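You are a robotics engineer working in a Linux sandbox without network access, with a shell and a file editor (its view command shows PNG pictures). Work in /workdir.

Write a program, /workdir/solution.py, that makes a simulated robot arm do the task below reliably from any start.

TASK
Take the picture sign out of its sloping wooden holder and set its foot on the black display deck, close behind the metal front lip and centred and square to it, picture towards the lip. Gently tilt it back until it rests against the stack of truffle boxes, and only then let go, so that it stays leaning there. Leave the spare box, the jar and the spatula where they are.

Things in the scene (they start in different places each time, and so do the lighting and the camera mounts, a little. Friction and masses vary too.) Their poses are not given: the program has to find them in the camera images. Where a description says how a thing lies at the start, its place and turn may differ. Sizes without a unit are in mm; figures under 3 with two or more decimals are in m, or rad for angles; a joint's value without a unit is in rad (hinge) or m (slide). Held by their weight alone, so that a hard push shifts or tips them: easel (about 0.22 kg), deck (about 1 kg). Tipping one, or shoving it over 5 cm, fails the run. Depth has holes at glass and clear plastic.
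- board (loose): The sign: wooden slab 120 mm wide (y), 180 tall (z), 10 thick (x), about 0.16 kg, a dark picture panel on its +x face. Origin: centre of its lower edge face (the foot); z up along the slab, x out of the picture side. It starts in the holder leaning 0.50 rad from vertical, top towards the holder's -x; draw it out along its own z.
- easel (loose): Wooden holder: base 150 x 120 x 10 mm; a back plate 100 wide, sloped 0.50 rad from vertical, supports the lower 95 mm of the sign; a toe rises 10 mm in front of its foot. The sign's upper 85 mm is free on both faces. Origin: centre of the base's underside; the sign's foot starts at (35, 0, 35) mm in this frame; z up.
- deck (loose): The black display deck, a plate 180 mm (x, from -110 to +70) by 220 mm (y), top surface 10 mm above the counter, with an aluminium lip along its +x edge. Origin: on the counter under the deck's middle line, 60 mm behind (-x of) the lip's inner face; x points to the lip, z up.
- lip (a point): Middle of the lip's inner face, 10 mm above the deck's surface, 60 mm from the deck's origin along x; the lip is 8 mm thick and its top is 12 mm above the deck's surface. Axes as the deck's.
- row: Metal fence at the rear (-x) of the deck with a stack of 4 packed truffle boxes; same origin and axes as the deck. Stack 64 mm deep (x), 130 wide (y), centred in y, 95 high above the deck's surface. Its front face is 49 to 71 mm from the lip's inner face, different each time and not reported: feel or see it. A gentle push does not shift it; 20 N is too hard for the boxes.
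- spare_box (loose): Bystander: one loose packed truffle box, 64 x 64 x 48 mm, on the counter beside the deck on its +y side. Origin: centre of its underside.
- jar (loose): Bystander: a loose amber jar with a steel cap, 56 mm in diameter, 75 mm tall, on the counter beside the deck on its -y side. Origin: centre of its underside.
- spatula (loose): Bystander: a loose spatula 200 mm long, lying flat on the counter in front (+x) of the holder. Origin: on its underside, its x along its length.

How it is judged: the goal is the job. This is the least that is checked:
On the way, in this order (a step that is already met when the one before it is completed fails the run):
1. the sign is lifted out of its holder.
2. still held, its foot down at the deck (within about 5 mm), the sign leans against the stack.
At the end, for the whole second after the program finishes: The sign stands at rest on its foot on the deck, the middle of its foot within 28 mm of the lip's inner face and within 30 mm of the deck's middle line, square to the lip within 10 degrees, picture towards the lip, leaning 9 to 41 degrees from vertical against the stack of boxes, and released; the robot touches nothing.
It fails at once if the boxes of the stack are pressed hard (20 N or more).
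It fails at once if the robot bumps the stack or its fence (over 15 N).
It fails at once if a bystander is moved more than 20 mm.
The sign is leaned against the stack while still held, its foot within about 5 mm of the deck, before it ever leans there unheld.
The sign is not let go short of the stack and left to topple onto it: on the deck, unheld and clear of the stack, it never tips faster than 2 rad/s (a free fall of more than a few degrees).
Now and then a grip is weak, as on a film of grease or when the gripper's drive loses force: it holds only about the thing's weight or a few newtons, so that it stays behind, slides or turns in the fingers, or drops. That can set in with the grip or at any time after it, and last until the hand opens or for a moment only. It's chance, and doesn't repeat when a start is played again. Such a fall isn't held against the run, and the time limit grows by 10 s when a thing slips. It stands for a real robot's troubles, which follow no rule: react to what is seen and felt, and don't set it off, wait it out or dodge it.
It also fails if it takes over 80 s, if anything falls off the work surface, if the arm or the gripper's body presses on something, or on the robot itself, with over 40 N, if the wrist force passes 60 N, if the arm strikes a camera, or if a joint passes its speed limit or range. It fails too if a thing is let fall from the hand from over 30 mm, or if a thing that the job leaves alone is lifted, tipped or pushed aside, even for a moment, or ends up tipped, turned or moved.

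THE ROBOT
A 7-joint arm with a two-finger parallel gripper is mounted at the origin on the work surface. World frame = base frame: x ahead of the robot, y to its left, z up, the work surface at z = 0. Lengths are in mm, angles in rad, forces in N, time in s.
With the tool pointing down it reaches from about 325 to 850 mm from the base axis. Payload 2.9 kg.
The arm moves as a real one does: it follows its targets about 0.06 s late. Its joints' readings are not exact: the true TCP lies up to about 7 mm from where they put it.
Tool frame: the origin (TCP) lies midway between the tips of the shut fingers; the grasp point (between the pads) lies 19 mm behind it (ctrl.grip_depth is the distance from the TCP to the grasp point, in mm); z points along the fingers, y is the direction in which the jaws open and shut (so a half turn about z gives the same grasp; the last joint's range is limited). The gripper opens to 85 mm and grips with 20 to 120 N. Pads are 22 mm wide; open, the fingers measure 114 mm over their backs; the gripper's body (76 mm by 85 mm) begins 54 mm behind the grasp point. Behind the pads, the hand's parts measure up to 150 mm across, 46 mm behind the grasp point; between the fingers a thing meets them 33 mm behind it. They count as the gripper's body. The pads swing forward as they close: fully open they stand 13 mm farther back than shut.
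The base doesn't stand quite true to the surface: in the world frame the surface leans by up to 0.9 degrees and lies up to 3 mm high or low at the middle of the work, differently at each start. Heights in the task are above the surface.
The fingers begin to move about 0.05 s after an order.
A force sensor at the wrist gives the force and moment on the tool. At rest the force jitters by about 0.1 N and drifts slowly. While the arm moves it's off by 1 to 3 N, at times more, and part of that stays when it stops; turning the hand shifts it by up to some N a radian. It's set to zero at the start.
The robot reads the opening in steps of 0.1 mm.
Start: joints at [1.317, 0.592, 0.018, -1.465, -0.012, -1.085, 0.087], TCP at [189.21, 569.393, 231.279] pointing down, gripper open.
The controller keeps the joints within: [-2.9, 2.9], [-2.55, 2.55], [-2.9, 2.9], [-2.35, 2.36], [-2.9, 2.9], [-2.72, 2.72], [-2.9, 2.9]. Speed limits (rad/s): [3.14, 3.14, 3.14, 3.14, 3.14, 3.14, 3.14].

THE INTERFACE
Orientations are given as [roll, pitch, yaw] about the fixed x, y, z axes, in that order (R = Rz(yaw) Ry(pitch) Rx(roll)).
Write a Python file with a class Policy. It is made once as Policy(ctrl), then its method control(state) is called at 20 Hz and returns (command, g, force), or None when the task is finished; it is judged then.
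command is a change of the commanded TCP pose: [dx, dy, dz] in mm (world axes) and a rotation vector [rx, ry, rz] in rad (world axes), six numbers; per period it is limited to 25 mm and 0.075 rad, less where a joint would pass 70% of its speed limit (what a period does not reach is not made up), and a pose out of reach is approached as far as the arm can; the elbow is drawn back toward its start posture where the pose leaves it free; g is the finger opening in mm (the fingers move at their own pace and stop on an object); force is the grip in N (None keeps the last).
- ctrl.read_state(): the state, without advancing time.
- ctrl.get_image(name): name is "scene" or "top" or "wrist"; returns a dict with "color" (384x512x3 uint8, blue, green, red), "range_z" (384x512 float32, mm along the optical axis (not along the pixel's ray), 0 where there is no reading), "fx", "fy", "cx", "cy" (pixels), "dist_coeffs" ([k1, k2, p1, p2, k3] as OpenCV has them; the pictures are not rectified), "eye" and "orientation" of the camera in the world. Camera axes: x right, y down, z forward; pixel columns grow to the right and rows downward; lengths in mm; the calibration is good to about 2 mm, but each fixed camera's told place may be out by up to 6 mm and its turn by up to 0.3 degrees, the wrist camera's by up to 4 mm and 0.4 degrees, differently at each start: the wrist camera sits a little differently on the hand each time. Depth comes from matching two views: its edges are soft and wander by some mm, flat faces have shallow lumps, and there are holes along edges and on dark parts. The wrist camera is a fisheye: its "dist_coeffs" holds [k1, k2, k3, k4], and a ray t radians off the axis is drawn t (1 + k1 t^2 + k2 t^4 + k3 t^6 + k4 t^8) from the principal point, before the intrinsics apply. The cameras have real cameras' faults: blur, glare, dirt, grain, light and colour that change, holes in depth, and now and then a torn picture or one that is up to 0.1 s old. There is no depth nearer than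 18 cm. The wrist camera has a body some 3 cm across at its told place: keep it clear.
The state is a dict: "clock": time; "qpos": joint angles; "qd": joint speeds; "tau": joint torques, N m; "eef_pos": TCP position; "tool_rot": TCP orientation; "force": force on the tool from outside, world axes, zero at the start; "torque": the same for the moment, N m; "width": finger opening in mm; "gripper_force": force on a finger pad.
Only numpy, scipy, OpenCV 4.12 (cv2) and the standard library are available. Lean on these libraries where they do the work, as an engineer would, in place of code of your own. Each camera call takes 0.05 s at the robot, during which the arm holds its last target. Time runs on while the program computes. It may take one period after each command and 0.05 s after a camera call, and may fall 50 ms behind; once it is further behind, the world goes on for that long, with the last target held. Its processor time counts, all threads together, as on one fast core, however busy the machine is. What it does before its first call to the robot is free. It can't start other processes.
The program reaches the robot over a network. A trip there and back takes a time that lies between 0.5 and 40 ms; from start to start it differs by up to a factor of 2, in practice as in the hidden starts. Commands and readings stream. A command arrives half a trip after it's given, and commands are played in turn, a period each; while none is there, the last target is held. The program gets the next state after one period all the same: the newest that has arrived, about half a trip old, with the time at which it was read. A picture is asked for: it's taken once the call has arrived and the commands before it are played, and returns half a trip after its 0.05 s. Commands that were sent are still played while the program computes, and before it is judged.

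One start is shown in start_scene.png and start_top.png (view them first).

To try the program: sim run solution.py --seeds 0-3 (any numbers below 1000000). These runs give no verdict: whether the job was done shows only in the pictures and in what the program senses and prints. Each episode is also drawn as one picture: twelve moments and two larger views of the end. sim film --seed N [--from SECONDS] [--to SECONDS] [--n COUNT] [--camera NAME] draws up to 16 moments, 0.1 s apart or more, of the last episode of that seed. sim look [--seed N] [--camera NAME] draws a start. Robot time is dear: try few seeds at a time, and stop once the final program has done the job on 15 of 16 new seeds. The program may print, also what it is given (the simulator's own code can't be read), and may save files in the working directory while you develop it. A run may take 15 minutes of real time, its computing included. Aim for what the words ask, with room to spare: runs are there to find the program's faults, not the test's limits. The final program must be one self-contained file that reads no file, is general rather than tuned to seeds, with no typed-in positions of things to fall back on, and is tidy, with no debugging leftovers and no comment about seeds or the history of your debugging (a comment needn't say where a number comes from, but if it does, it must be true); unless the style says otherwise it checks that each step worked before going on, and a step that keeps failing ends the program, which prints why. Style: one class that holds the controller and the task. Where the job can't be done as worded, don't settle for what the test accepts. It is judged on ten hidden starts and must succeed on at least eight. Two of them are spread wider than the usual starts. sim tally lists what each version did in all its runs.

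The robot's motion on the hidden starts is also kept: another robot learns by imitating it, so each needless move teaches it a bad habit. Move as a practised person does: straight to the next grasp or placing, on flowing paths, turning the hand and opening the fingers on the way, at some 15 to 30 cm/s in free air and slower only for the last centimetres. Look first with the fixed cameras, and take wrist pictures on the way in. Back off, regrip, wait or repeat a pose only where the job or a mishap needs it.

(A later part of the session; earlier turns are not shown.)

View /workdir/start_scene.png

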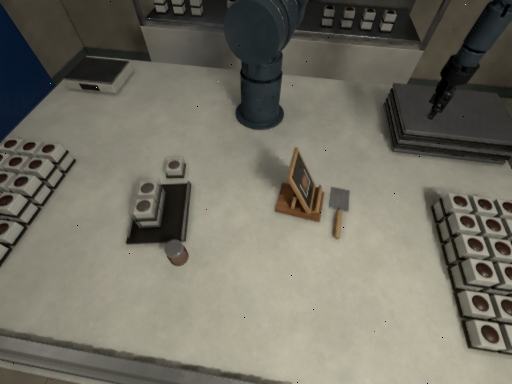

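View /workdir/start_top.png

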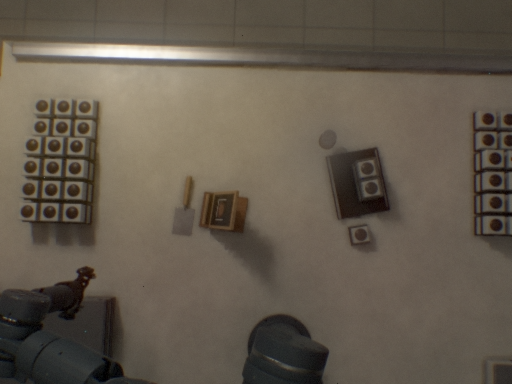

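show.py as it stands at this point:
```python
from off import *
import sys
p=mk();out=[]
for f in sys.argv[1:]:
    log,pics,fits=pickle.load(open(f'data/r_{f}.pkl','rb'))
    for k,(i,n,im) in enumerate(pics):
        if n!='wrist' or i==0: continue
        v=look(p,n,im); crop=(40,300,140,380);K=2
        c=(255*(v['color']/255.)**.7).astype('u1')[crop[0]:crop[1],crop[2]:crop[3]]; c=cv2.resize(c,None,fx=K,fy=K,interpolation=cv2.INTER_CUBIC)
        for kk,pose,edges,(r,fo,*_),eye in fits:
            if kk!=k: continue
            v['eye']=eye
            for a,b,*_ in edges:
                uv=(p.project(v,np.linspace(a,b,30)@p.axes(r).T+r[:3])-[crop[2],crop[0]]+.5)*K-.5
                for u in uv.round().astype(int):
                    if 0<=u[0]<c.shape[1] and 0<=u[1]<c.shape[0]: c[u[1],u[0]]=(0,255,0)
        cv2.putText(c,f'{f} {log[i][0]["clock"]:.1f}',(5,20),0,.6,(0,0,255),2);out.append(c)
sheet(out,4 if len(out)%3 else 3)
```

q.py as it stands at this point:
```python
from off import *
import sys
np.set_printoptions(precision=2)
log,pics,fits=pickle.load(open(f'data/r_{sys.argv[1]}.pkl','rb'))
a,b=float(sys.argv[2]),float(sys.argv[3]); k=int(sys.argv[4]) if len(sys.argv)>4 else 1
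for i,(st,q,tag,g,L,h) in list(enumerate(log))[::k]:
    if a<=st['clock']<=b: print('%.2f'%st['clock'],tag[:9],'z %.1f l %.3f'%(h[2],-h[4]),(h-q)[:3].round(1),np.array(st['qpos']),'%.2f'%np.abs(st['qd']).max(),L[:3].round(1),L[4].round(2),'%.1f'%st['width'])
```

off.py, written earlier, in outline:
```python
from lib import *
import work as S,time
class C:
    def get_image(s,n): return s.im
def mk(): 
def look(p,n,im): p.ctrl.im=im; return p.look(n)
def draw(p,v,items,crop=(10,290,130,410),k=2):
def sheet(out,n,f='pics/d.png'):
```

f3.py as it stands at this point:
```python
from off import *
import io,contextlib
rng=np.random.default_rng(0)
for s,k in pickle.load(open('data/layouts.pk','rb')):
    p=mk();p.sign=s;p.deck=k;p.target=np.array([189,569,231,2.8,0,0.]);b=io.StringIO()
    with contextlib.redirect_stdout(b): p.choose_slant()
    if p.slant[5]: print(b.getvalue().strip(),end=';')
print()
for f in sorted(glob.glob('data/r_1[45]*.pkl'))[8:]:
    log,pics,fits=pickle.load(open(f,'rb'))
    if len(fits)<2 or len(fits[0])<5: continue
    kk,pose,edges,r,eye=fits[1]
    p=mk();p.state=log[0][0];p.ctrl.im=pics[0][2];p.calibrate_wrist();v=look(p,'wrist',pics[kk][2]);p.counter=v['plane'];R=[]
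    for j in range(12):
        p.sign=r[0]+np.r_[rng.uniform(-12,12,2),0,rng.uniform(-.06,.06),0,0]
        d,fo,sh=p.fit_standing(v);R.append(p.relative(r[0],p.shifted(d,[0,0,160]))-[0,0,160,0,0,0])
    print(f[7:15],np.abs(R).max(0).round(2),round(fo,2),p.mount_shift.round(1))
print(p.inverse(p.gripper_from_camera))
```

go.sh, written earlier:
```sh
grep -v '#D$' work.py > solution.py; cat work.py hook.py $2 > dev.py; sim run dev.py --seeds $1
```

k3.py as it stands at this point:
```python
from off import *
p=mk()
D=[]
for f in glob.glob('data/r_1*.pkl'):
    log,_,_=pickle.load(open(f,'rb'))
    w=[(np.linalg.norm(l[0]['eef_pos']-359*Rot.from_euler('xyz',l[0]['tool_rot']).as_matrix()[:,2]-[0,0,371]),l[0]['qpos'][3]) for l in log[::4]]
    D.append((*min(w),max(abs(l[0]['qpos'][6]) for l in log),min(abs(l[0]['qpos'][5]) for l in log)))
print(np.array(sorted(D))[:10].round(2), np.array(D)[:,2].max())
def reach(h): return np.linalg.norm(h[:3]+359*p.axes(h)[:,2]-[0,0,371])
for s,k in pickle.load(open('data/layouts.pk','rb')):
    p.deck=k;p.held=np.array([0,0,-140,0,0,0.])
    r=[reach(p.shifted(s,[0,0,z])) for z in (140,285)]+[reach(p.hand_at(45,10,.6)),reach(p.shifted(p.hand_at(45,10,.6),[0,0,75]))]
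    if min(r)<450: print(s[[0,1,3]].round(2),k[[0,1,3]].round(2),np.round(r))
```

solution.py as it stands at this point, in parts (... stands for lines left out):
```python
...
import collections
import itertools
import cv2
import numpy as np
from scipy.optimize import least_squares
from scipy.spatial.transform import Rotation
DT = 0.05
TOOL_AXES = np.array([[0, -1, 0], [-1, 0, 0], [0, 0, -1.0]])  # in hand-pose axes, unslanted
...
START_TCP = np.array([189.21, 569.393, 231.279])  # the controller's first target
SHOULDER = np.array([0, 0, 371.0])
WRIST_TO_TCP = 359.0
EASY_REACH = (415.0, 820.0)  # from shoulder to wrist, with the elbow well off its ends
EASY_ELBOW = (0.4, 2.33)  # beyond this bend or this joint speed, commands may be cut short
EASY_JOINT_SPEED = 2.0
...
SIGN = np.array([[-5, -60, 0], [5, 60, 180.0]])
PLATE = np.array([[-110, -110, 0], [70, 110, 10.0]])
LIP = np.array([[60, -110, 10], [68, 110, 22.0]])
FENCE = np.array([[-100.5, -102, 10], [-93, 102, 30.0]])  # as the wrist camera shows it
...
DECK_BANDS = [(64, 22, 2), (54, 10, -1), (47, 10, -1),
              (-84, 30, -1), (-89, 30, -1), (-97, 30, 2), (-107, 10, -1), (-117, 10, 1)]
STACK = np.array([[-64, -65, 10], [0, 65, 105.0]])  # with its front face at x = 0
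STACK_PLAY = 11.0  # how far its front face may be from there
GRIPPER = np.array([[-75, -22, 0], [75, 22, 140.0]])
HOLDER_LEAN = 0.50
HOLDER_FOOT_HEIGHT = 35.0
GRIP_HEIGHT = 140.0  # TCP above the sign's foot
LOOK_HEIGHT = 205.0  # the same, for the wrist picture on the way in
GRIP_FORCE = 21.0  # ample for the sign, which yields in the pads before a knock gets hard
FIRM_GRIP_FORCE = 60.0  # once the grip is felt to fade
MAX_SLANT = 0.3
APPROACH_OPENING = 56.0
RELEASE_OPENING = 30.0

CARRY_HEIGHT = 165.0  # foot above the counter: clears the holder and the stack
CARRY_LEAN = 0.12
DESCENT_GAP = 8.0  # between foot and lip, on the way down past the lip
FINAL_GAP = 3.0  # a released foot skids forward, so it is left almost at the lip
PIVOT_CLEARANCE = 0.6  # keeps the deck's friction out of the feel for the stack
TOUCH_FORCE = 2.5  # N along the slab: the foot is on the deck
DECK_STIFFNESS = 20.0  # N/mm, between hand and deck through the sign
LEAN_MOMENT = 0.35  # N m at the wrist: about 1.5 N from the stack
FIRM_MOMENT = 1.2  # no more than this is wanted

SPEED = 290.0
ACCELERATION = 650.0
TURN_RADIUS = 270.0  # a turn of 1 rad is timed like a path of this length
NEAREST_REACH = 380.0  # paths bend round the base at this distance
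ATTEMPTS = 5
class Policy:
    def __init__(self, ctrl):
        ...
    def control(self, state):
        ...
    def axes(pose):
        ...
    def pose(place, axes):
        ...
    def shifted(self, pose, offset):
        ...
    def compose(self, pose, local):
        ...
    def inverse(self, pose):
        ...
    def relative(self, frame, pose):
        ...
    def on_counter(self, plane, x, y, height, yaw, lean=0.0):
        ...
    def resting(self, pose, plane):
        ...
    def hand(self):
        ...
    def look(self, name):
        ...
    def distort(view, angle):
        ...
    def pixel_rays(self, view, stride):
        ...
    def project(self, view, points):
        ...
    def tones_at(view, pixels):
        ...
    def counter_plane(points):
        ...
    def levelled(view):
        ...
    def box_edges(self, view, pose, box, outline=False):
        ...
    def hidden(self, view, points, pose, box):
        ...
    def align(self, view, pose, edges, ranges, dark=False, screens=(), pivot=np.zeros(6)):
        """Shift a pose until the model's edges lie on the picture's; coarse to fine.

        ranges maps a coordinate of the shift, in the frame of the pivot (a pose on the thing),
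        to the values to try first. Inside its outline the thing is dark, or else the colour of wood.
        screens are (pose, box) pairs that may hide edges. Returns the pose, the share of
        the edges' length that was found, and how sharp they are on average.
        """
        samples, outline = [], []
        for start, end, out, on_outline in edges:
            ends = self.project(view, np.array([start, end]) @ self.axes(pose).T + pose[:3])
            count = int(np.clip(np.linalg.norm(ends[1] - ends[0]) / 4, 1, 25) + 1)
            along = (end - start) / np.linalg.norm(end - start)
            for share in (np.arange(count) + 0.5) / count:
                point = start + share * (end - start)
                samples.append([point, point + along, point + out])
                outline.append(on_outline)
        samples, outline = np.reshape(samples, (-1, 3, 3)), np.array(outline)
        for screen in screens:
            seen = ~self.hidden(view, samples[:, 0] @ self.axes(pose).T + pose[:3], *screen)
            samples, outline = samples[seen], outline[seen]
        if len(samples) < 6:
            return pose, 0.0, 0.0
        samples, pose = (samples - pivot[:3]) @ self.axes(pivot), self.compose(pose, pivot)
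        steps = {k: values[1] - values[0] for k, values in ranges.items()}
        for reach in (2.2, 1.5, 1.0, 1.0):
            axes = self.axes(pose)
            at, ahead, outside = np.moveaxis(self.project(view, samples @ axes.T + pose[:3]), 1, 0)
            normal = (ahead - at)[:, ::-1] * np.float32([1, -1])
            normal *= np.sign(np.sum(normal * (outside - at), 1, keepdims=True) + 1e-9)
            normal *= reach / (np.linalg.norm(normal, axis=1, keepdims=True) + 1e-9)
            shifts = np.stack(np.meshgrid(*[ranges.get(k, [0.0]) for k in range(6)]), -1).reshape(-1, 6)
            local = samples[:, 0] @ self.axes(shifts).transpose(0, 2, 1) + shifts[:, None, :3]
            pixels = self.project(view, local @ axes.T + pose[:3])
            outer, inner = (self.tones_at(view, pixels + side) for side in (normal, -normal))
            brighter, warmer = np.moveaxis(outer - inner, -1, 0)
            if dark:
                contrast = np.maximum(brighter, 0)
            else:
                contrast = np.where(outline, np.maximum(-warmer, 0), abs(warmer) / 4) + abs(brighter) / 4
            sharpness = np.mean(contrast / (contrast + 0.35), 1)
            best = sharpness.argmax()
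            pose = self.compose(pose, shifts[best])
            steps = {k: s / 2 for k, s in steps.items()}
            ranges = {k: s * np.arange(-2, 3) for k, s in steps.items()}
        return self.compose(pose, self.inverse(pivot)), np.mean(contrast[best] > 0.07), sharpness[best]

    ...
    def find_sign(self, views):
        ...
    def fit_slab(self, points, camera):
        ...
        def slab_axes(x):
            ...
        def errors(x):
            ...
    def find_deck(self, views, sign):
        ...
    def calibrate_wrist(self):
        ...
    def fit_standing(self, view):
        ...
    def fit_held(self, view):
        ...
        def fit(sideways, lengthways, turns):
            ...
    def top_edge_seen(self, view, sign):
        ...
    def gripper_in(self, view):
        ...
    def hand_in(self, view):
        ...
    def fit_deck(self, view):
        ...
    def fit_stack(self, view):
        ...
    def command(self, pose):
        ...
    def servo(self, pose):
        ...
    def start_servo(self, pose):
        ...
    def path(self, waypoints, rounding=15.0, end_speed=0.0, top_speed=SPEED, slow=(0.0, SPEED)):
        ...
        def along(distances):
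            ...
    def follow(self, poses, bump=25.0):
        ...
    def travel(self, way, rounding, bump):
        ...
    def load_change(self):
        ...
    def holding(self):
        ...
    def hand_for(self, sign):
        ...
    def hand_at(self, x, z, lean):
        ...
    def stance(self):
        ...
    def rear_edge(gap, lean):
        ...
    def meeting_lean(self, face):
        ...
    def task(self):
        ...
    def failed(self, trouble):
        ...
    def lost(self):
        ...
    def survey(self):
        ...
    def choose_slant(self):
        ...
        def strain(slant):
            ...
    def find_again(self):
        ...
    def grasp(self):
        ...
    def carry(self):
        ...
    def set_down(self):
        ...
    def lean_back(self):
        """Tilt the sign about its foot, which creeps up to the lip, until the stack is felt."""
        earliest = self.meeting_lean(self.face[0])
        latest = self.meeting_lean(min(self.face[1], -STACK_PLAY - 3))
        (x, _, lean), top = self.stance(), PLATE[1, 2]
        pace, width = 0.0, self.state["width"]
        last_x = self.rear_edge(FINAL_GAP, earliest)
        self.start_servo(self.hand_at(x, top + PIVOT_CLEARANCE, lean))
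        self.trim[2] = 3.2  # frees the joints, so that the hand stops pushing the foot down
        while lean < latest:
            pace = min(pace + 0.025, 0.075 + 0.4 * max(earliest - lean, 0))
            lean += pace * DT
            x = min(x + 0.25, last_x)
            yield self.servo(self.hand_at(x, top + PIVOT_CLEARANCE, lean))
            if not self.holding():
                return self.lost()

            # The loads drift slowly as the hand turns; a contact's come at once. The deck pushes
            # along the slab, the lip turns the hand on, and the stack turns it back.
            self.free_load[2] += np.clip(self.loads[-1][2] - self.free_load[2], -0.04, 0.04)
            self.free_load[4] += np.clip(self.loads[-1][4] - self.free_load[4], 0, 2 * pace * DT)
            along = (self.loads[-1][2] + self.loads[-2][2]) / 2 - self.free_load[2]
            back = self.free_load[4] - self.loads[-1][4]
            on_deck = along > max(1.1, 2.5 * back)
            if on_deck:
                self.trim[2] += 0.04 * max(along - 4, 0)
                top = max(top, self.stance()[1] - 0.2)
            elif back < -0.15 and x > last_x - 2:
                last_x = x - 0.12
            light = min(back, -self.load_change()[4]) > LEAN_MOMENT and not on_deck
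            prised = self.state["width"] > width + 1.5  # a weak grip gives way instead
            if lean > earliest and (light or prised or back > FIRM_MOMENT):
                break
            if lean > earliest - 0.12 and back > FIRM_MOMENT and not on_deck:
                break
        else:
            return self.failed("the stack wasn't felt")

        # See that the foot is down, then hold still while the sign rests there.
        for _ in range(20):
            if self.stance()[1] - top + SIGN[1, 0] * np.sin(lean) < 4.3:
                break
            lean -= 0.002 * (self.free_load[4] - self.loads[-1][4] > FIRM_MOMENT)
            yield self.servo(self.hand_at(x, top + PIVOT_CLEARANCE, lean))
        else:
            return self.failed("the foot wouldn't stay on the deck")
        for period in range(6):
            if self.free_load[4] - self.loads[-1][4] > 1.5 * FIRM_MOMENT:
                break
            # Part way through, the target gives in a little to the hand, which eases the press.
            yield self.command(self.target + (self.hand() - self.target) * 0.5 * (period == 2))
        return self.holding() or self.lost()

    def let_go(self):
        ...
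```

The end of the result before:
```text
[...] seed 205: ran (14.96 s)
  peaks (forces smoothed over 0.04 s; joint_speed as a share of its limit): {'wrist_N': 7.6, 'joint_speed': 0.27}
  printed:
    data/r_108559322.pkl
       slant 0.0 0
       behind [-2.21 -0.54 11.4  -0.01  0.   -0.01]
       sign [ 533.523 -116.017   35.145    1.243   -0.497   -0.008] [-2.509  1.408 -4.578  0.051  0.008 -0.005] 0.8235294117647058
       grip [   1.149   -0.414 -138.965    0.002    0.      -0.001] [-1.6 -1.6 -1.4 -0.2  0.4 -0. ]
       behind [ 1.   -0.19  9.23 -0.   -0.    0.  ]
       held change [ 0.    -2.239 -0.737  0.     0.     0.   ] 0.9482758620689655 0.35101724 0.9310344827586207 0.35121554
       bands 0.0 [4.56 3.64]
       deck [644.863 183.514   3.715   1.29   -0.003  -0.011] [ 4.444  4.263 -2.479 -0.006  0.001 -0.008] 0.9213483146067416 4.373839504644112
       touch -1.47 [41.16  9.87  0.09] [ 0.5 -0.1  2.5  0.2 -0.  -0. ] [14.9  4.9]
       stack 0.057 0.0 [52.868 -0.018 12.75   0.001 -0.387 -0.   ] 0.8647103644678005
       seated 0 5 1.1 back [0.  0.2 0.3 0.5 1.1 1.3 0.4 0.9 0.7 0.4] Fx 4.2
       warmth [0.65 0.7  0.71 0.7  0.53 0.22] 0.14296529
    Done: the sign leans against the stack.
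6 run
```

```bash
cd /workdir && python3 show.py 106876522 106889909; cat fault.py; cat > fault2.py <<'E'
_Q=Policy
class Policy(_Q):
    def fit_deck(s,v):
        d,f,sh=_Q.fit_deck(s,v)
        if not hasattr(s,'_once'): s._once=1; d=s.shifted(d,[13,0,0])
        return d,f,sh
E
bash go.sh 101,106 fault2.py | grep -vE "slab|size|score|drawn"
```

View /workdir/pics/d.png

```text
MODE='tilt'

# test only: open the fingers for a moment at a chosen point, to try the recovery
_Q=Policy
class Policy(_Q):
    fired=None
    def control(s,st):
        r=_Q.control(s,st)
        if r is not None and 20<len(s._log)<24: r=(r[0]*.3,)+r[1:]
        if r is None or s.held is None and s.fired is None: return r
        tag=s._log[-1][2]; mode=MODE
        if s.fired is None:
            foot=s.compose(s.hand(),s.held)[2]
            if (mode=='stay' and tag=='carry/follow') or (mode=='back' and tag=='carry/follow' and foot>60) or (mode=='slide' and tag=='carry/follow' and foot>150) or (mode=='tilt' and tag=='lean_back' and s.stance()[2]>.2) or (mode=='deck' and tag=='set_down/follow' and foot<80):
                s.fired=len(s._log); print('FAULT',mode,st['clock'])
        if s.fired is not None and len(s._log)-s.fired<{'stay':7,'back':4,'slide':1,'deck':5,'tilt':8}[mode]:
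            return r[0],(10.6 if mode=='slide' else 25),r[2]
        return r
seed 101: ran (23.12 s)
  peaks (forces smoothed over 0.04 s; joint_speed as a share of its limit): {'wrist_N': 24.77, 'joint_speed': 0.4}
  printed:
    data/r_112292554.pkl
       slant 0.0 0
       behind [-3.02 -4.87 11.54 -0.01  0.   -0.01]
       sign [650.803 235.852  35.728   1.421  -0.494  -0.027] [ 0.161  1.587 -0.387  0.008  0.001 -0.009] 0.5096153846153846
       grip [   0.615   -0.871 -137.932    0.003    0.001   -0.003] [ 4.4 -0.1  4.6  0.1 -1.6  0.1]
       behind [ 1.28 -0.82  7.41  0.   -0.   -0.  ]
       held change [ 0.     1.802 -1.495  0.     0.     0.011] 0.7049180327868853 0.3021386 0.7049180327868853 0.30215216
       bands -13.0 [-3.65  1.68]
       deck [ 599.776 -225.417    3.519    1.59     0.012   -0.019] [ 5.804  9.61  -0.352 -0.032  0.003 -0.005] 0.8727272727272727 -0.5668834169962695
    At 7.9 s the hand bumped into something.
       behind [ 1.43 -1.58 17.06 -0.    0.   -0.01]
       held change [ 0.     1.172 -1.874  0.     0.     0.008] 0.7049180327868853 0.29968488 0.7049180327868853 0.29950616
       bands 0.0 [4.12 2.96]
       deck [ 599.53  -239.009    3.847    1.594    0.012   -0.019] [ -0.245 -13.592   0.327   0.004   0.001  -0.   ] 0.927007299270073 0.17936840709314217
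       touch -0.46 [42.62  9.6   0.24] [ 1.2  1.2  7.9 -0.  -0.3  0. ] [ -1.6 -11.6]
    At 14.5 s the stack wasn't felt.
       behind [ 1.35 -0.99 12.66 -0.   -0.01 -0.  ]
       held change [ 0.     1.164 -2.249  0.    -0.     0.008] 0.7213114754098361 0.30701813 0.7377049180327869 0.3068063
       bands -1.0 [4.84 3.06]
       deck [ 600.264 -238.625    3.835    1.59     0.012   -0.02 ] [ 0.733  0.383 -0.011 -0.004  0.    -0.   ] 0.9158878504672897 -0.02123997359410698
       touch 0.01 [42.14  9.71  0.24] [ 0.4  0.6  5.8  0.  -0.2  0. ] [ -0.8 -10.8]
       stack 0.05 0.0 [53.033  0.005 13.329 -0.001 -0.525  0.001] 0.8246472277224672
       seated 0 5 0.6 back [0.  0.1 0.3 0.5 0.8 1.3 1.  0.7 1.  1.1] Fx 5.2
       warmth [0.58 0.49 0.48 0.48 0.43 0.24] 0.20964286
    Done: the sign leans against the stack.
seed 106: ran (16.06 s)
  peaks (forces smoothed over 0.04 s; joint_speed as a share of its limit): {'wrist_N': 11.66, 'joint_speed': 0.23}
  printed:
    data/r_112302037.pkl
       slant 0.0 0
       behind [-3.28 -4.21 11.63 -0.01  0.   -0.01]
       sign [668.235 191.527  40.495   1.296  -0.513  -0.016] [ 0.887  5.367  0.016  0.015 -0.001 -0.008] 0.8557692307692307
       grip [   1.085   -0.534 -138.134    0.003    0.001   -0.002] [ 4.4  0.1  4.  -0.  -0.9  0.1]
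       behind [ 3.35  0.45  9.53  0.   -0.   -0.  ]
       held change [-0.     2.294 -2.998  0.     0.     0.007] 0.864406779661017 0.39162937 0.864406779661017 0.39141297
       bands 0.0 [5.76 3.76]
       deck [ 704.497 -148.056    3.737    1.483   -0.01    -0.016] [ 7.903 27.008  1.265 -0.008  0.    -0.007] 0.8666666666666667 0.4589635753294625
    At 7.5 s the hand bumped into something.
       behind [ 0.55 -0.66 11.71 -0.   -0.   -0.  ]
       held change [-0.     2.297 -2.578 -0.     0.     0.007] 0.8983050847457628 0.41732547 0.847457627118644 0.4168353
       bands 0.0 [3.64 2.81]
       deck [ 703.382 -160.652    3.703    1.485   -0.01    -0.016] [ -1.115 -12.596  -0.034   0.002  -0.001   0.   ] 0.8823529411764706 0.09063006533617929
       touch -1.12 [42.03  9.81  0.28] [ 1.2  0.2  3.7  0.2 -0.4  0. ] [ -5.7 -15.7]
       stack 0.058 0.2 [52.786 -0.02  13.585 -0.    -0.574  0.   ] 0.8716929083476739
       seated 0 5 1.1 back [ 0.  -0.   0.2  0.4  0.9  1.4  0.8  0.4  0.7  0.6] Fx 7.6
       warmth [1.09 0.87 0.84 0.84 0.8  0.44] 0.21663436
    Done: the sign leans against the stack.
2 run
```

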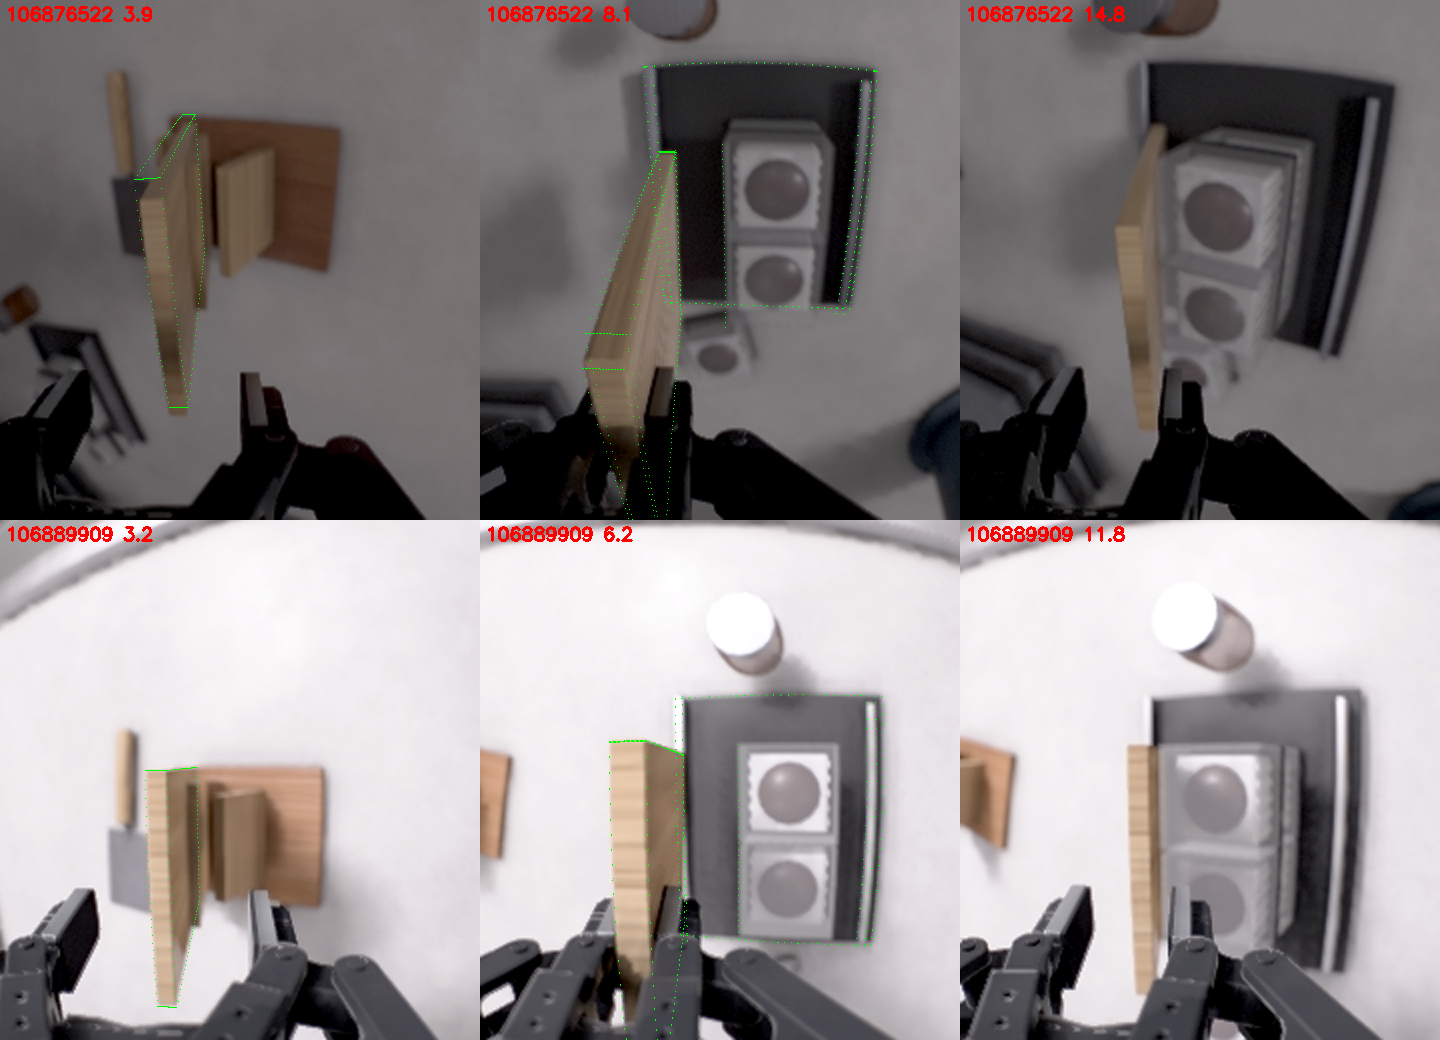

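```bash
cd /workdir && python3 q.py 112292554 10.7 15 | cut -c1-60,100-
```

```text
10.71 set_down z 150.1 l 0.229 [0.6 0.3 1.3] [-0.51  0.76  0 -3.2 -2.2] 0.32 9.8
10.76 set_down z 149.9 l 0.229 [0.5 0.3 1.5] [-0.51  0.76  0 -3.1 -1.9] 0.34 9.8
10.81 set_down z 149.8 l 0.229 [0.4 0.1 1.7] [-0.51  0.76  0 -2.8 -1.7] 0.35 9.8
10.86 set_down z 149.4 l 0.229 [0.5 0.2 1.7] [-0.51  0.77  0 -3.1 -1.2] 0.35 9.8
10.91 set_down z 148.5 l 0.230 [0.4 0.5 1.2] [-0.51  0.77  0 -2.9 -1.9] 0.34 9.8
10.96 lean_back z 147.9 l 0.230 [ 0.3 -0.1 -4.7] [-0.51  0.7 0.5 -1.8  6.1] 0.03 9.8
11.01 lean_back z 147.9 l 0.230 [ 0.3 -0.2 -4.9] [-0.51  0.7 0.6 -2.8  3.9] -0.11 9.8
11.06 lean_back z 147.9 l 0.231 [ 0.5  0.1 -4.9] [-0.51  0.7 0.3 -2.2  3.7] 0.09 9.8
11.11 lean_back z 147.9 l 0.232 [ 0.7  0.4 -4.9] [-0.52  0.7-0.8 -2.1  3. ] 0.19 9.8
11.16 lean_back z 147.9 l 0.237 [-0.3  2.2 -4.8] [-0.52  0.7-1.4 -4.1 -0.8] 0.4 9.8
11.21 lean_back z 148.0 l 0.246 [-4.   5.2 -4.5] [-0.52  0.7 0.3 -0.2 -2.4] 0.27 9.8
11.26 lean_back z 149.6 l 0.253 [-4.4  5.5 -1.7] [-0.53  0.7-0.1 -1.3 -2.1] 0.28 9.8
11.31 lean_back z 152.3 l 0.256 [-1.3  2.7  2. ] [-0.54  0.7-0.6 -1.2 -0.4] 0.36 9.8
11.36 lean_back z 153.6 l 0.261 [ 2.7 -0.8 -2. ] [-0.55  0.7-1.1 -3.   0.5] 0.46 9.8
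11.41 lean_back z 152.7 l 0.270 [ 2.8 -1.9 -2.3] [-0.55  0.7-1.4 -4.1 -0.1] 0.59 9.8
11.46 lean_back z 152.5 l 0.285 [-1.6  0.6 -3.4] [-0.56  0.7-0.1 -2.1 -1.5] 0.41 9.8
11.51 lean_back z 154.5 l 0.294 [-3.6  2.  -0.1] [-0.57  0.7 0.4 -0.5 -0.6] 0.35 9.8
11.56 lean_back z 156.1 l 0.298 [-0.7  1.4 -1.4] [-0.57  0.7-0.5 -2.2  0.5] 0.4 9.8
11.61 lean_back z 156.2 l 0.302 [ 2.4  0.4 -1. ] [-0.58  0.7-1.5 -3.8 -1.4] 0.53 9.8
11.66 lean_back z 156.4 l 0.311 [ 1.6  0.9 -0.9] [-0.59  0.7-1.  -2.7 -1.5] 0.48 9.8
11.71 lean_back z 157.5 l 0.320 [-0.6  1.2  1.2] [-0.59  0.7-1.2 -1.8 -0.6] 0.42 9.8
11.76 lean_back z 157.8 l 0.327 [-1.   0.7 -0.4] [-0.6   0.7-0.5 -2.   0. ] 0.47 9.8
11.81 lean_back z 157.1 l 0.332 [-0.1  0.2 -1.5] [-0.6   0.8-1.  -3.2 -0.2] 0.58 9.8
11.86 lean_back z 156.8 l 0.340 [-0.1  1.  -2.2] [-0.61  0.8-0.6 -2.5 -1.7] 0.54 9.8
11.91 lean_back z 157.8 l 0.347 [-0.5  1.8 -0.5] [-0.61  0.8-0.1 -2.2 -1.1] 0.5 9.8
11.96 lean_back z 158.8 l 0.353 [-0.1  1.6  1.6] [-0.62  0.8-0.1 -2.2 -0.7] 0.48 9.8
12.01 lean_back z 158.9 l 0.357 [0.7 0.8 2.4] [-0.62  0.81  3 -2.6 -0.5] 0.52 9.8
12.06 lean_back z 158.2 l 0.363 [1.  0.3 2. ] [-0.63  0.81  5 -3.2 -0.3] 0.57 9.8
12.11 lean_back z 157.0 l 0.370 [0.3 0.8 0.8] [-0.63  0.81  4 -3.  -1.1] 0.57 9.8
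12.16 lean_back z 155.9 l 0.377 [-0.8  1.9 -0.4] [-0.64  0.8-0.6 -2.6 -0.8] 0.55 9.8
12.21 lean_back z 155.3 l 0.384 [-1.2  2.5 -0.9] [-0.64  0.8-0.5 -2.2 -1.5] 0.55 9.8
12.26 lean_back z 155.3 l 0.388 [-0.6  2.2 -0.6] [-0.65  0.8-0.6 -2.9 -0.9] 0.58 9.8
12.31 lean_back z 155.6 l 0.392 [0.2 1.3 0.2] [-0.65  0.83  2 -3.8 -1.3] 0.6 9.8
12.36 lean_back z 155.8 l 0.397 [0.5 0.6 0.9] [-0.66  0.83  6 -4.1 -1. ] 0.61 9.8
12.41 lean_back z 155.7 l 0.402 [0.3 0.5 1.3] [-0.66  0.83  2 -3.  -1.4] 0.62 9.8
12.46 lean_back z 155.2 l 0.408 [-0.1  0.9  1. ] [-0.67  0.8-0.3 -2.9 -0.8] 0.61 9.8
12.51 lean_back z 154.6 l 0.413 [-0.3  1.5  0.5] [-0.67  0.8-0.8 -3.  -1.3] 0.6 9.8
12.56 lean_back z 154.0 l 0.419 [-0.2  1.7  0. ] [-0.67  0.8-0.4 -3.  -1.7] 0.61 9.8
12.61 lean_back z 153.7 l 0.423 [-0.1  1.6 -0.1] [-0.68  0.8-0.2 -3.5 -1.1] 0.63 9.8
12.66 lean_back z 153.6 l 0.428 [-0.1  1.1  0.1] [-0.68  0.8-0.4 -3.3 -0.9] 0.65 9.8
12.71 lean_back z 153.5 l 0.432 [-0.1  0.8  0.4] [-0.68  0.8-0.5 -2.3 -0.4] 0.66 9.8
12.76 lean_back z 153.5 l 0.436 [-0.   0.7  0.7] [-0.69  0.8 0.1 -3.  -1. ] 0.66 9.8
12.81 lean_back z 153.2 l 0.441 [0.  0.9 0.8] [-0.69  0.86  4 -3.1 -1.4] 0.65 9.8
12.86 lean_back z 152.9 l 0.445 [0.1 1.1 0.6] [-0.69  0.86  1 -2.6 -0.5] 0.66 9.8
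12.91 lean_back z 152.5 l 0.450 [0.  1.3 0.4] [-0.7   0.86  5 -2.8 -1. ] 0.67 9.8
12.96 lean_back z 152.1 l 0.454 [-0.1  1.2  0.2] [-0.7   0.8-0.8 -2.3 -1.1] 0.67 9.8
13.01 lean_back z 151.9 l 0.458 [-0.2  1.   0.2] [-0.7   0.8-0.3 -2.9 -0.8] 0.68 9.8
13.06 lean_back z 151.7 l 0.462 [-0.2  0.8  0.2] [-0.71  0.8-0.2 -2.8 -0.9] 0.69 9.8
13.11 lean_back z 151.6 l 0.466 [-0.1  0.7  0.4] [-0.71  0.8-0.7 -2.6 -0.7] 0.7 9.8
13.16 lean_back z 151.4 l 0.469 [0.  0.8 0.5] [-0.71  0.87  6 -3.4 -0.8] 0.69 9.8
13.21 lean_back z 151.2 l 0.473 [0.1 1.  0.5] [-0.72  0.88  6 -3.  -0.8] 0.7 9.8
13.26 lean_back z 151.0 l 0.477 [0.1 1.1 0.5] [-0.72  0.88  1 -2.7 -0.9] 0.7 9.8
13.31 lean_back z 150.7 l 0.481 [-0.   1.   0.4] [-0.72  0.8-0.2 -2.8 -1. ] 0.71 9.8
13.36 lean_back z 150.4 l 0.484 [-0.1  0.9  0.4] [-0.73  0.8-0.3 -2.9 -0.7] 0.72 9.8
13.41 lean_back z 150.2 l 0.488 [-0.1  0.8  0.4] [-0.73  0.8-0.7 -3.  -0.1] 0.71 9.8
13.46 lean_back z 150.0 l 0.492 [-0.1  0.8  0.4] [-0.73  0.8-0.6 -3.1 -0.3] 0.72 9.8
13.51 lean_back z 149.8 l 0.496 [-0.   0.9  0.4] [-0.73  0.8-0.9 -2.5 -0. ] 0.72 9.8
13.56 lean_back z 149.6 l 0.499 [0.  0.9 0.5] [-0.74  0.89  9 -2.9 -0.4] 0.73 9.8
13.61 lean_back z 149.3 l 0.503 [0.  1.  0.4] [-0.74  0.9   7 -2.8 -0.6] 0.74 9.8
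13.66 lean_back z 149.1 l 0.507 [-0.   0.9  0.4] [-0.74  0.9-0.7 -3.1 -0.7] 0.75 9.8
13.71 lean_back z 148.8 l 0.511 [-0.1  0.9  0.4] [-0.74  0.9-0.9 -2.5 -0.7] 0.75 9.8
13.76 lean_back z 148.6 l 0.514 [-0.1  0.8  0.4] [-0.75  0.9-0.5 -2.8 -0.9] 0.75 9.8
13.81 lean_back z 148.3 l 0.518 [-0.1  0.8  0.4] [-0.75  0.9-0.9 -2.5 -0.6] 0.76 9.8
13.86 lean_back z 148.1 l 0.522 [-0.1  0.9  0.4] [-0.75  0.9-0.6 -2.5 -0.6] 0.76 9.8
13.91 lean_back z 147.9 l 0.526 [-0.   0.9  0.4] [-0.76  0.9-0.5 -2.5 -0.4] 0.76 9.8
13.96 lean_back z 147.6 l 0.529 [-0.   0.9  0.4] [-0.76  0.9-0.3 -2.8 -1.5] 0.78 9.8
14.01 lean_back z 147.4 l 0.533 [-0.   0.9  0.4] [-0.76  0.9-1.  -2.9 -1.2] 0.78 9.8
14.06 lean_back z 147.1 l 0.537 [-0.1  0.8  0.4] [-0.76  0.9-1.1 -2.8 -1.3] 0.79 9.8
14.11 lean_back z 146.9 l 0.541 [-0.1  0.8  0.4] [-0.77  0.9-0.8 -2.8 -0.1] 0.79 9.8
14.16 lean_back z 146.6 l 0.544 [-0.1  0.8  0.4] [-0.77  0.9-1.  -2.6 -0.8] 0.79 9.8
14.21 lean_back z 146.4 l 0.548 [-0.1  0.9  0.4] [-0.77  0.9-0.3 -3.  -0.9] 0.8 9.8
14.26 lean_back z 146.1 l 0.552 [-0.   0.9  0.5] [-0.77  0.9 0.1 -2.5 -0.4] 0.8 9.8
14.31 lean_back z 145.9 l 0.556 [-0.   0.9  0.5] [-0.78  0.9-0.4 -2.8 -0.6] 0.8 9.8
14.36 lean_back z 145.6 l 0.559 [-0.   0.9  0.5] [-0.78  0.9-0.9 -2.9 -0.7] 0.81 9.8
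14.41 lean_back z 145.4 l 0.563 [-0.1  0.8  0.5] [-0.78  0.9-0.5 -3.4 -0.3] 0.83 9.8
14.46 lean_back z 145.1 l 0.567 [-0.1  1.   0.5] [-0.78  0.9-0.1 -2.7 -0.4] 0.65 9.8
14.51 carry/tra z 144.9 l 0.571 [-0.   1.8 -1.5] [-0.79  0.9 0.9 -2.7 -0.6] 0.5 9.8
14.56 carry/tra z 144.8 l 0.575 [-0.   2.7 -3.5] [-0.79  0.9 1.7 -2.8  0. ] 0.32 9.8
14.61 carry/tra z 144.9 l 0.578 [-0.2  4.6 -7.2] [-0.79  0.9 1.3 -2.7 -1.3] 0.37 9.8
14.66 carry/tra z 146.5 l 0.579 [ -0.4   7.  -10.7] [-0.79  3 [-0.1 -1.4 -1.5] 0.73 9.8
14.71 carry/tra z 149.6 l 0.581 [  0.1   9.7 -14.1] [-0.79  3 [-0.6 -1.8 -0.7] 0.83 9.8
14.76 carry/tra z 153.5 l 0.585 [  0.2  12.7 -18.1] [-0.8   2 [-1.  -2.2 -1.4] 0.81 9.8
14.81 carry/tra z 158.2 l 0.587 [ -0.3  15.  -22.5] [-0.8   9 [-0.2 -1.9 -3.4] 0.85 9.8
14.86 carry/tra z 164.5 l 0.588 [ -0.7  16.6 -26.7] [-0.81  5 [-0.6 -3.2 -3. ] 0.88 9.8
14.91 carry/tra z 172.6 l 0.589 [ -1.   18.3 -30.4] [-0.81  4 [ 0.8 -2.9 -3. ] 0.87 9.8
14.96 carry/tra z 182.9 l 0.589 [ -1.   19.3 -32.4] [-0.82  3 [ 0.8 -3.8 -4.1] 0.87 9.8
```

```bash
cd /workdir && python3 - <<'E'
s=open('work.py').read()
def rep(a,b,n=1):
    global s
    assert s.count(a)==n,a
    s=s.replace(a,b)
rep('''                top = max(top, self.stance()[1] - 0.2)
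''','''                if along > 1.4 * TOUCH_FORCE:  # well above the sensor's error in motion
                    top = np.clip(self.stance()[1] - 0.2, top, PLATE[1, 2] + HEIGHT_DRIFT)
''')
rep('''TOUCH_FORCE = 2.5''','''HEIGHT_DRIFT = 1.2  # how far the deck may seem to rise during the tilt
TOUCH_FORCE = 2.5''')
rep("print('   seated', _, period, round(self.stance()[1] - top, 1),","print('   seated', _, period, 'edge', round(self.stance()[1] - 10, 1), 'top', round(top - 10, 1),")
rep("np.linalg.norm(ends[1] - ends[0]) / 4, 1, 25) + 1)","np.linalg.norm(ends[1] - ends[0]) / 4, 5, 25) + 1)")
open('work.py','w').write(s)
E
cat > f3.py <<'E'
from off import *
rng=np.random.default_rng(0);out=[];seen=set()
for f in sorted(glob.glob('data/r_1*.pkl')):
    log,pics,fits=pickle.load(open(f,'rb'))
    if len(fits)<2 or len(fits[0])<5: continue
    kk,pose,edges,r,eye=fits[1]
    key=(round(r[0][0]/8),round(r[0][1]/8),len(f))
    if key in seen: continue
    seen.add(key)
    p=mk();p.state=log[0][0];p.ctrl.im=pics[0][2];p.calibrate_wrist();v=look(p,'wrist',pics[kk][2]);p.counter=v['plane'];R=[]
    for j in range(12):
        p.sign=r[0]+np.r_[rng.uniform(-12,12,2),0,rng.uniform(-.06,.06),0,0]
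        d,fo,sh=p.fit_standing(v);R.append(p.relative(r[0],p.shifted(d,[0,0,160]))-[0,0,160,0,0,0])
    R=np.array(R)[:,[0,1,3]];print(f[7:16],R.mean(0).round(2),np.ptp(R,axis=0).round(2),round(fo,2),p.mount_shift.round(1))
    out.append(draw(p,v,[(d,S.SIGN,(0,255,0))],(80,300,190,280),2))
sheet(out,10)
E
python3 f3.py
```

View /workdir/pics/d.png

```text
106876522 [-0.2   4.31 -0.02] [0.27 1.19 0.  ] 0.59 [ 1.4 -3.4 -1. ]
106887036 [-0.02 -0.34 -0.  ] [0.26 0.83 0.01] 0.68 [ 1.4 -2.8 -0.8]
106889909 [ 0.05 -0.2  -0.  ] [0.17 0.36 0.01] 0.9 [-1.4 -2.8 -0.8]
106895110 [-0.09 -0.42  0.  ] [0.18 0.66 0.01] 0.63 [ 2.9 -3.5 -1. ]
108455578 [ 0.17 -0.57  0.  ] [0.35 0.51 0.  ] 0.61 [1.7 0.7 0.2]
108559322 [-0.11 -0.62 -0.  ] [0.21 0.75 0.01] 0.82 [3.1 2.4 0.7]
112292554 [-0.12 -0.29  0.  ] [0.22 0.41 0.  ] 0.57 [ 0.6 -2.4 -0.7]
112302037 [-0.05 -0.7   0.  ] [0.21 0.78 0.01] 0.87 [ 0.5 -0.4 -0.1]
14050815. [ 0.02 -0.59 -0.  ] [0.34 1.02 0.01] 0.73 [ 3.6 -2.2 -0.6]
14051316. [ 0.08 -0.26 -0.  ] [0.22 0.58 0.01] 0.68 [ 0.8 -0.7 -0.2]
14051391. [-0.28 -0.95  0.  ] [0.23 0.53 0.  ] 0.51 [ 0.3 -2.6 -0.8]
14052957. [-0.04 -1.75  0.  ] [0.18 0.57 0.  ] 0.56 [-0.2 -2.8 -0.8]
14392407. [-0.06 -0.23  0.  ] [0.22 0.47 0.  ] 0.75 [0.5 1.4 0.4]
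14394554. [-0.07 -0.56 -0.  ] [0.18 0.47 0.01] 0.68 [-0.3  3.   0.9]
14394592. [-0.06 -0.78  0.  ] [0.31 0.69 0.  ] 0.86 [ 2.  -0.7 -0.2]
14396579. [-1.11 -1.83 -0.  ] [0.21 0.7  0.01] 0.59 [ 0.8 -1.8 -0.5]
14740954. [-0.27 -1.72 -0.  ] [0.33 0.77 0.01] 0.61 [ 1.3 -0.1 -0. ]
14741436. [0.04 0.   0.  ] [0.22 0.42 0.01] 0.63 [-1.1 -0.6 -0.2]
14743460. [-0.29 -1.24  0.  ] [0.19 0.58 0.01] 0.78 [-0.1 -2.9 -0.9]
14743769. [-0.07 -0.72  0.  ] [0.2  0.77 0.  ] 0.69 [ 3.1 -1.8 -0.5]
14758030. [-0.1  -0.16 -0.  ] [0.2  0.36 0.01] 0.74 [-0.1 -2.3 -0.7]
14762567. [-0.07 -1.51 -0.  ] [0.2  1.04 0.01] 0.88 [ 4.6 -0.4 -0.1]
15255741. [-0.08  0.01  0.  ] [0.2  0.45 0.  ] 0.8 [ 0.8 -0.8 -0.3]
15256325. [-0.14 -0.22 -0.  ] [0.25 0.41 0.  ] 0.77 [ 0.3 -1.4 -0.4]
15257800. [-0.18 -0.7  -0.  ] [0.21 0.67 0.  ] 0.85 [0.9 0.5 0.1]
15257919. [ 0.64 -2.83  0.  ] [0.21 0.67 0.  ] 0.83 [-0.1 -3.1 -0.9]
15271414. [-0.04 -0.45  0.  ] [0.42 1.07 0.01] 0.65 [3.7 3.  0.9]
15274079. [ 0.03 -0.26 -0.  ] [0.28 0.42 0.  ] 0.64 [-1.8  0.5  0.1]
15274963. [-0.2  -0.49 -0.  ] [0.24 0.62 0.01] 0.8 [ 3.4 -2.4 -0.7]
15276715. [-0.21 -0.75  0.  ] [0.18 0.4  0.01] 0.62 [ 1.8 -3.5 -1. ]
15402353. [-0.01 -0.4   0.  ] [0.21 0.82 0.  ] 0.68 [ 1.4 -2.8 -0.8]
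15402391. [-0.1  -0.79 -0.  ] [0.14 0.68 0.01] 0.67 [-0.2 -0.  -0. ]
15402682. [-0.24 -0.96 -0.01] [0.33 0.63 0.01] 0.58 [ 0.6 -2.4 -0.7]
15854533. [-0.04 -0.59 -0.  ] [0.16 0.39 0.  ] 0.7 [-0.9 -1.7 -0.5]
195504589 [-0.04  0.01  0.  ] [0.19 0.36 0.  ] 0.83 [-0.2 -0.  -0. ]
```

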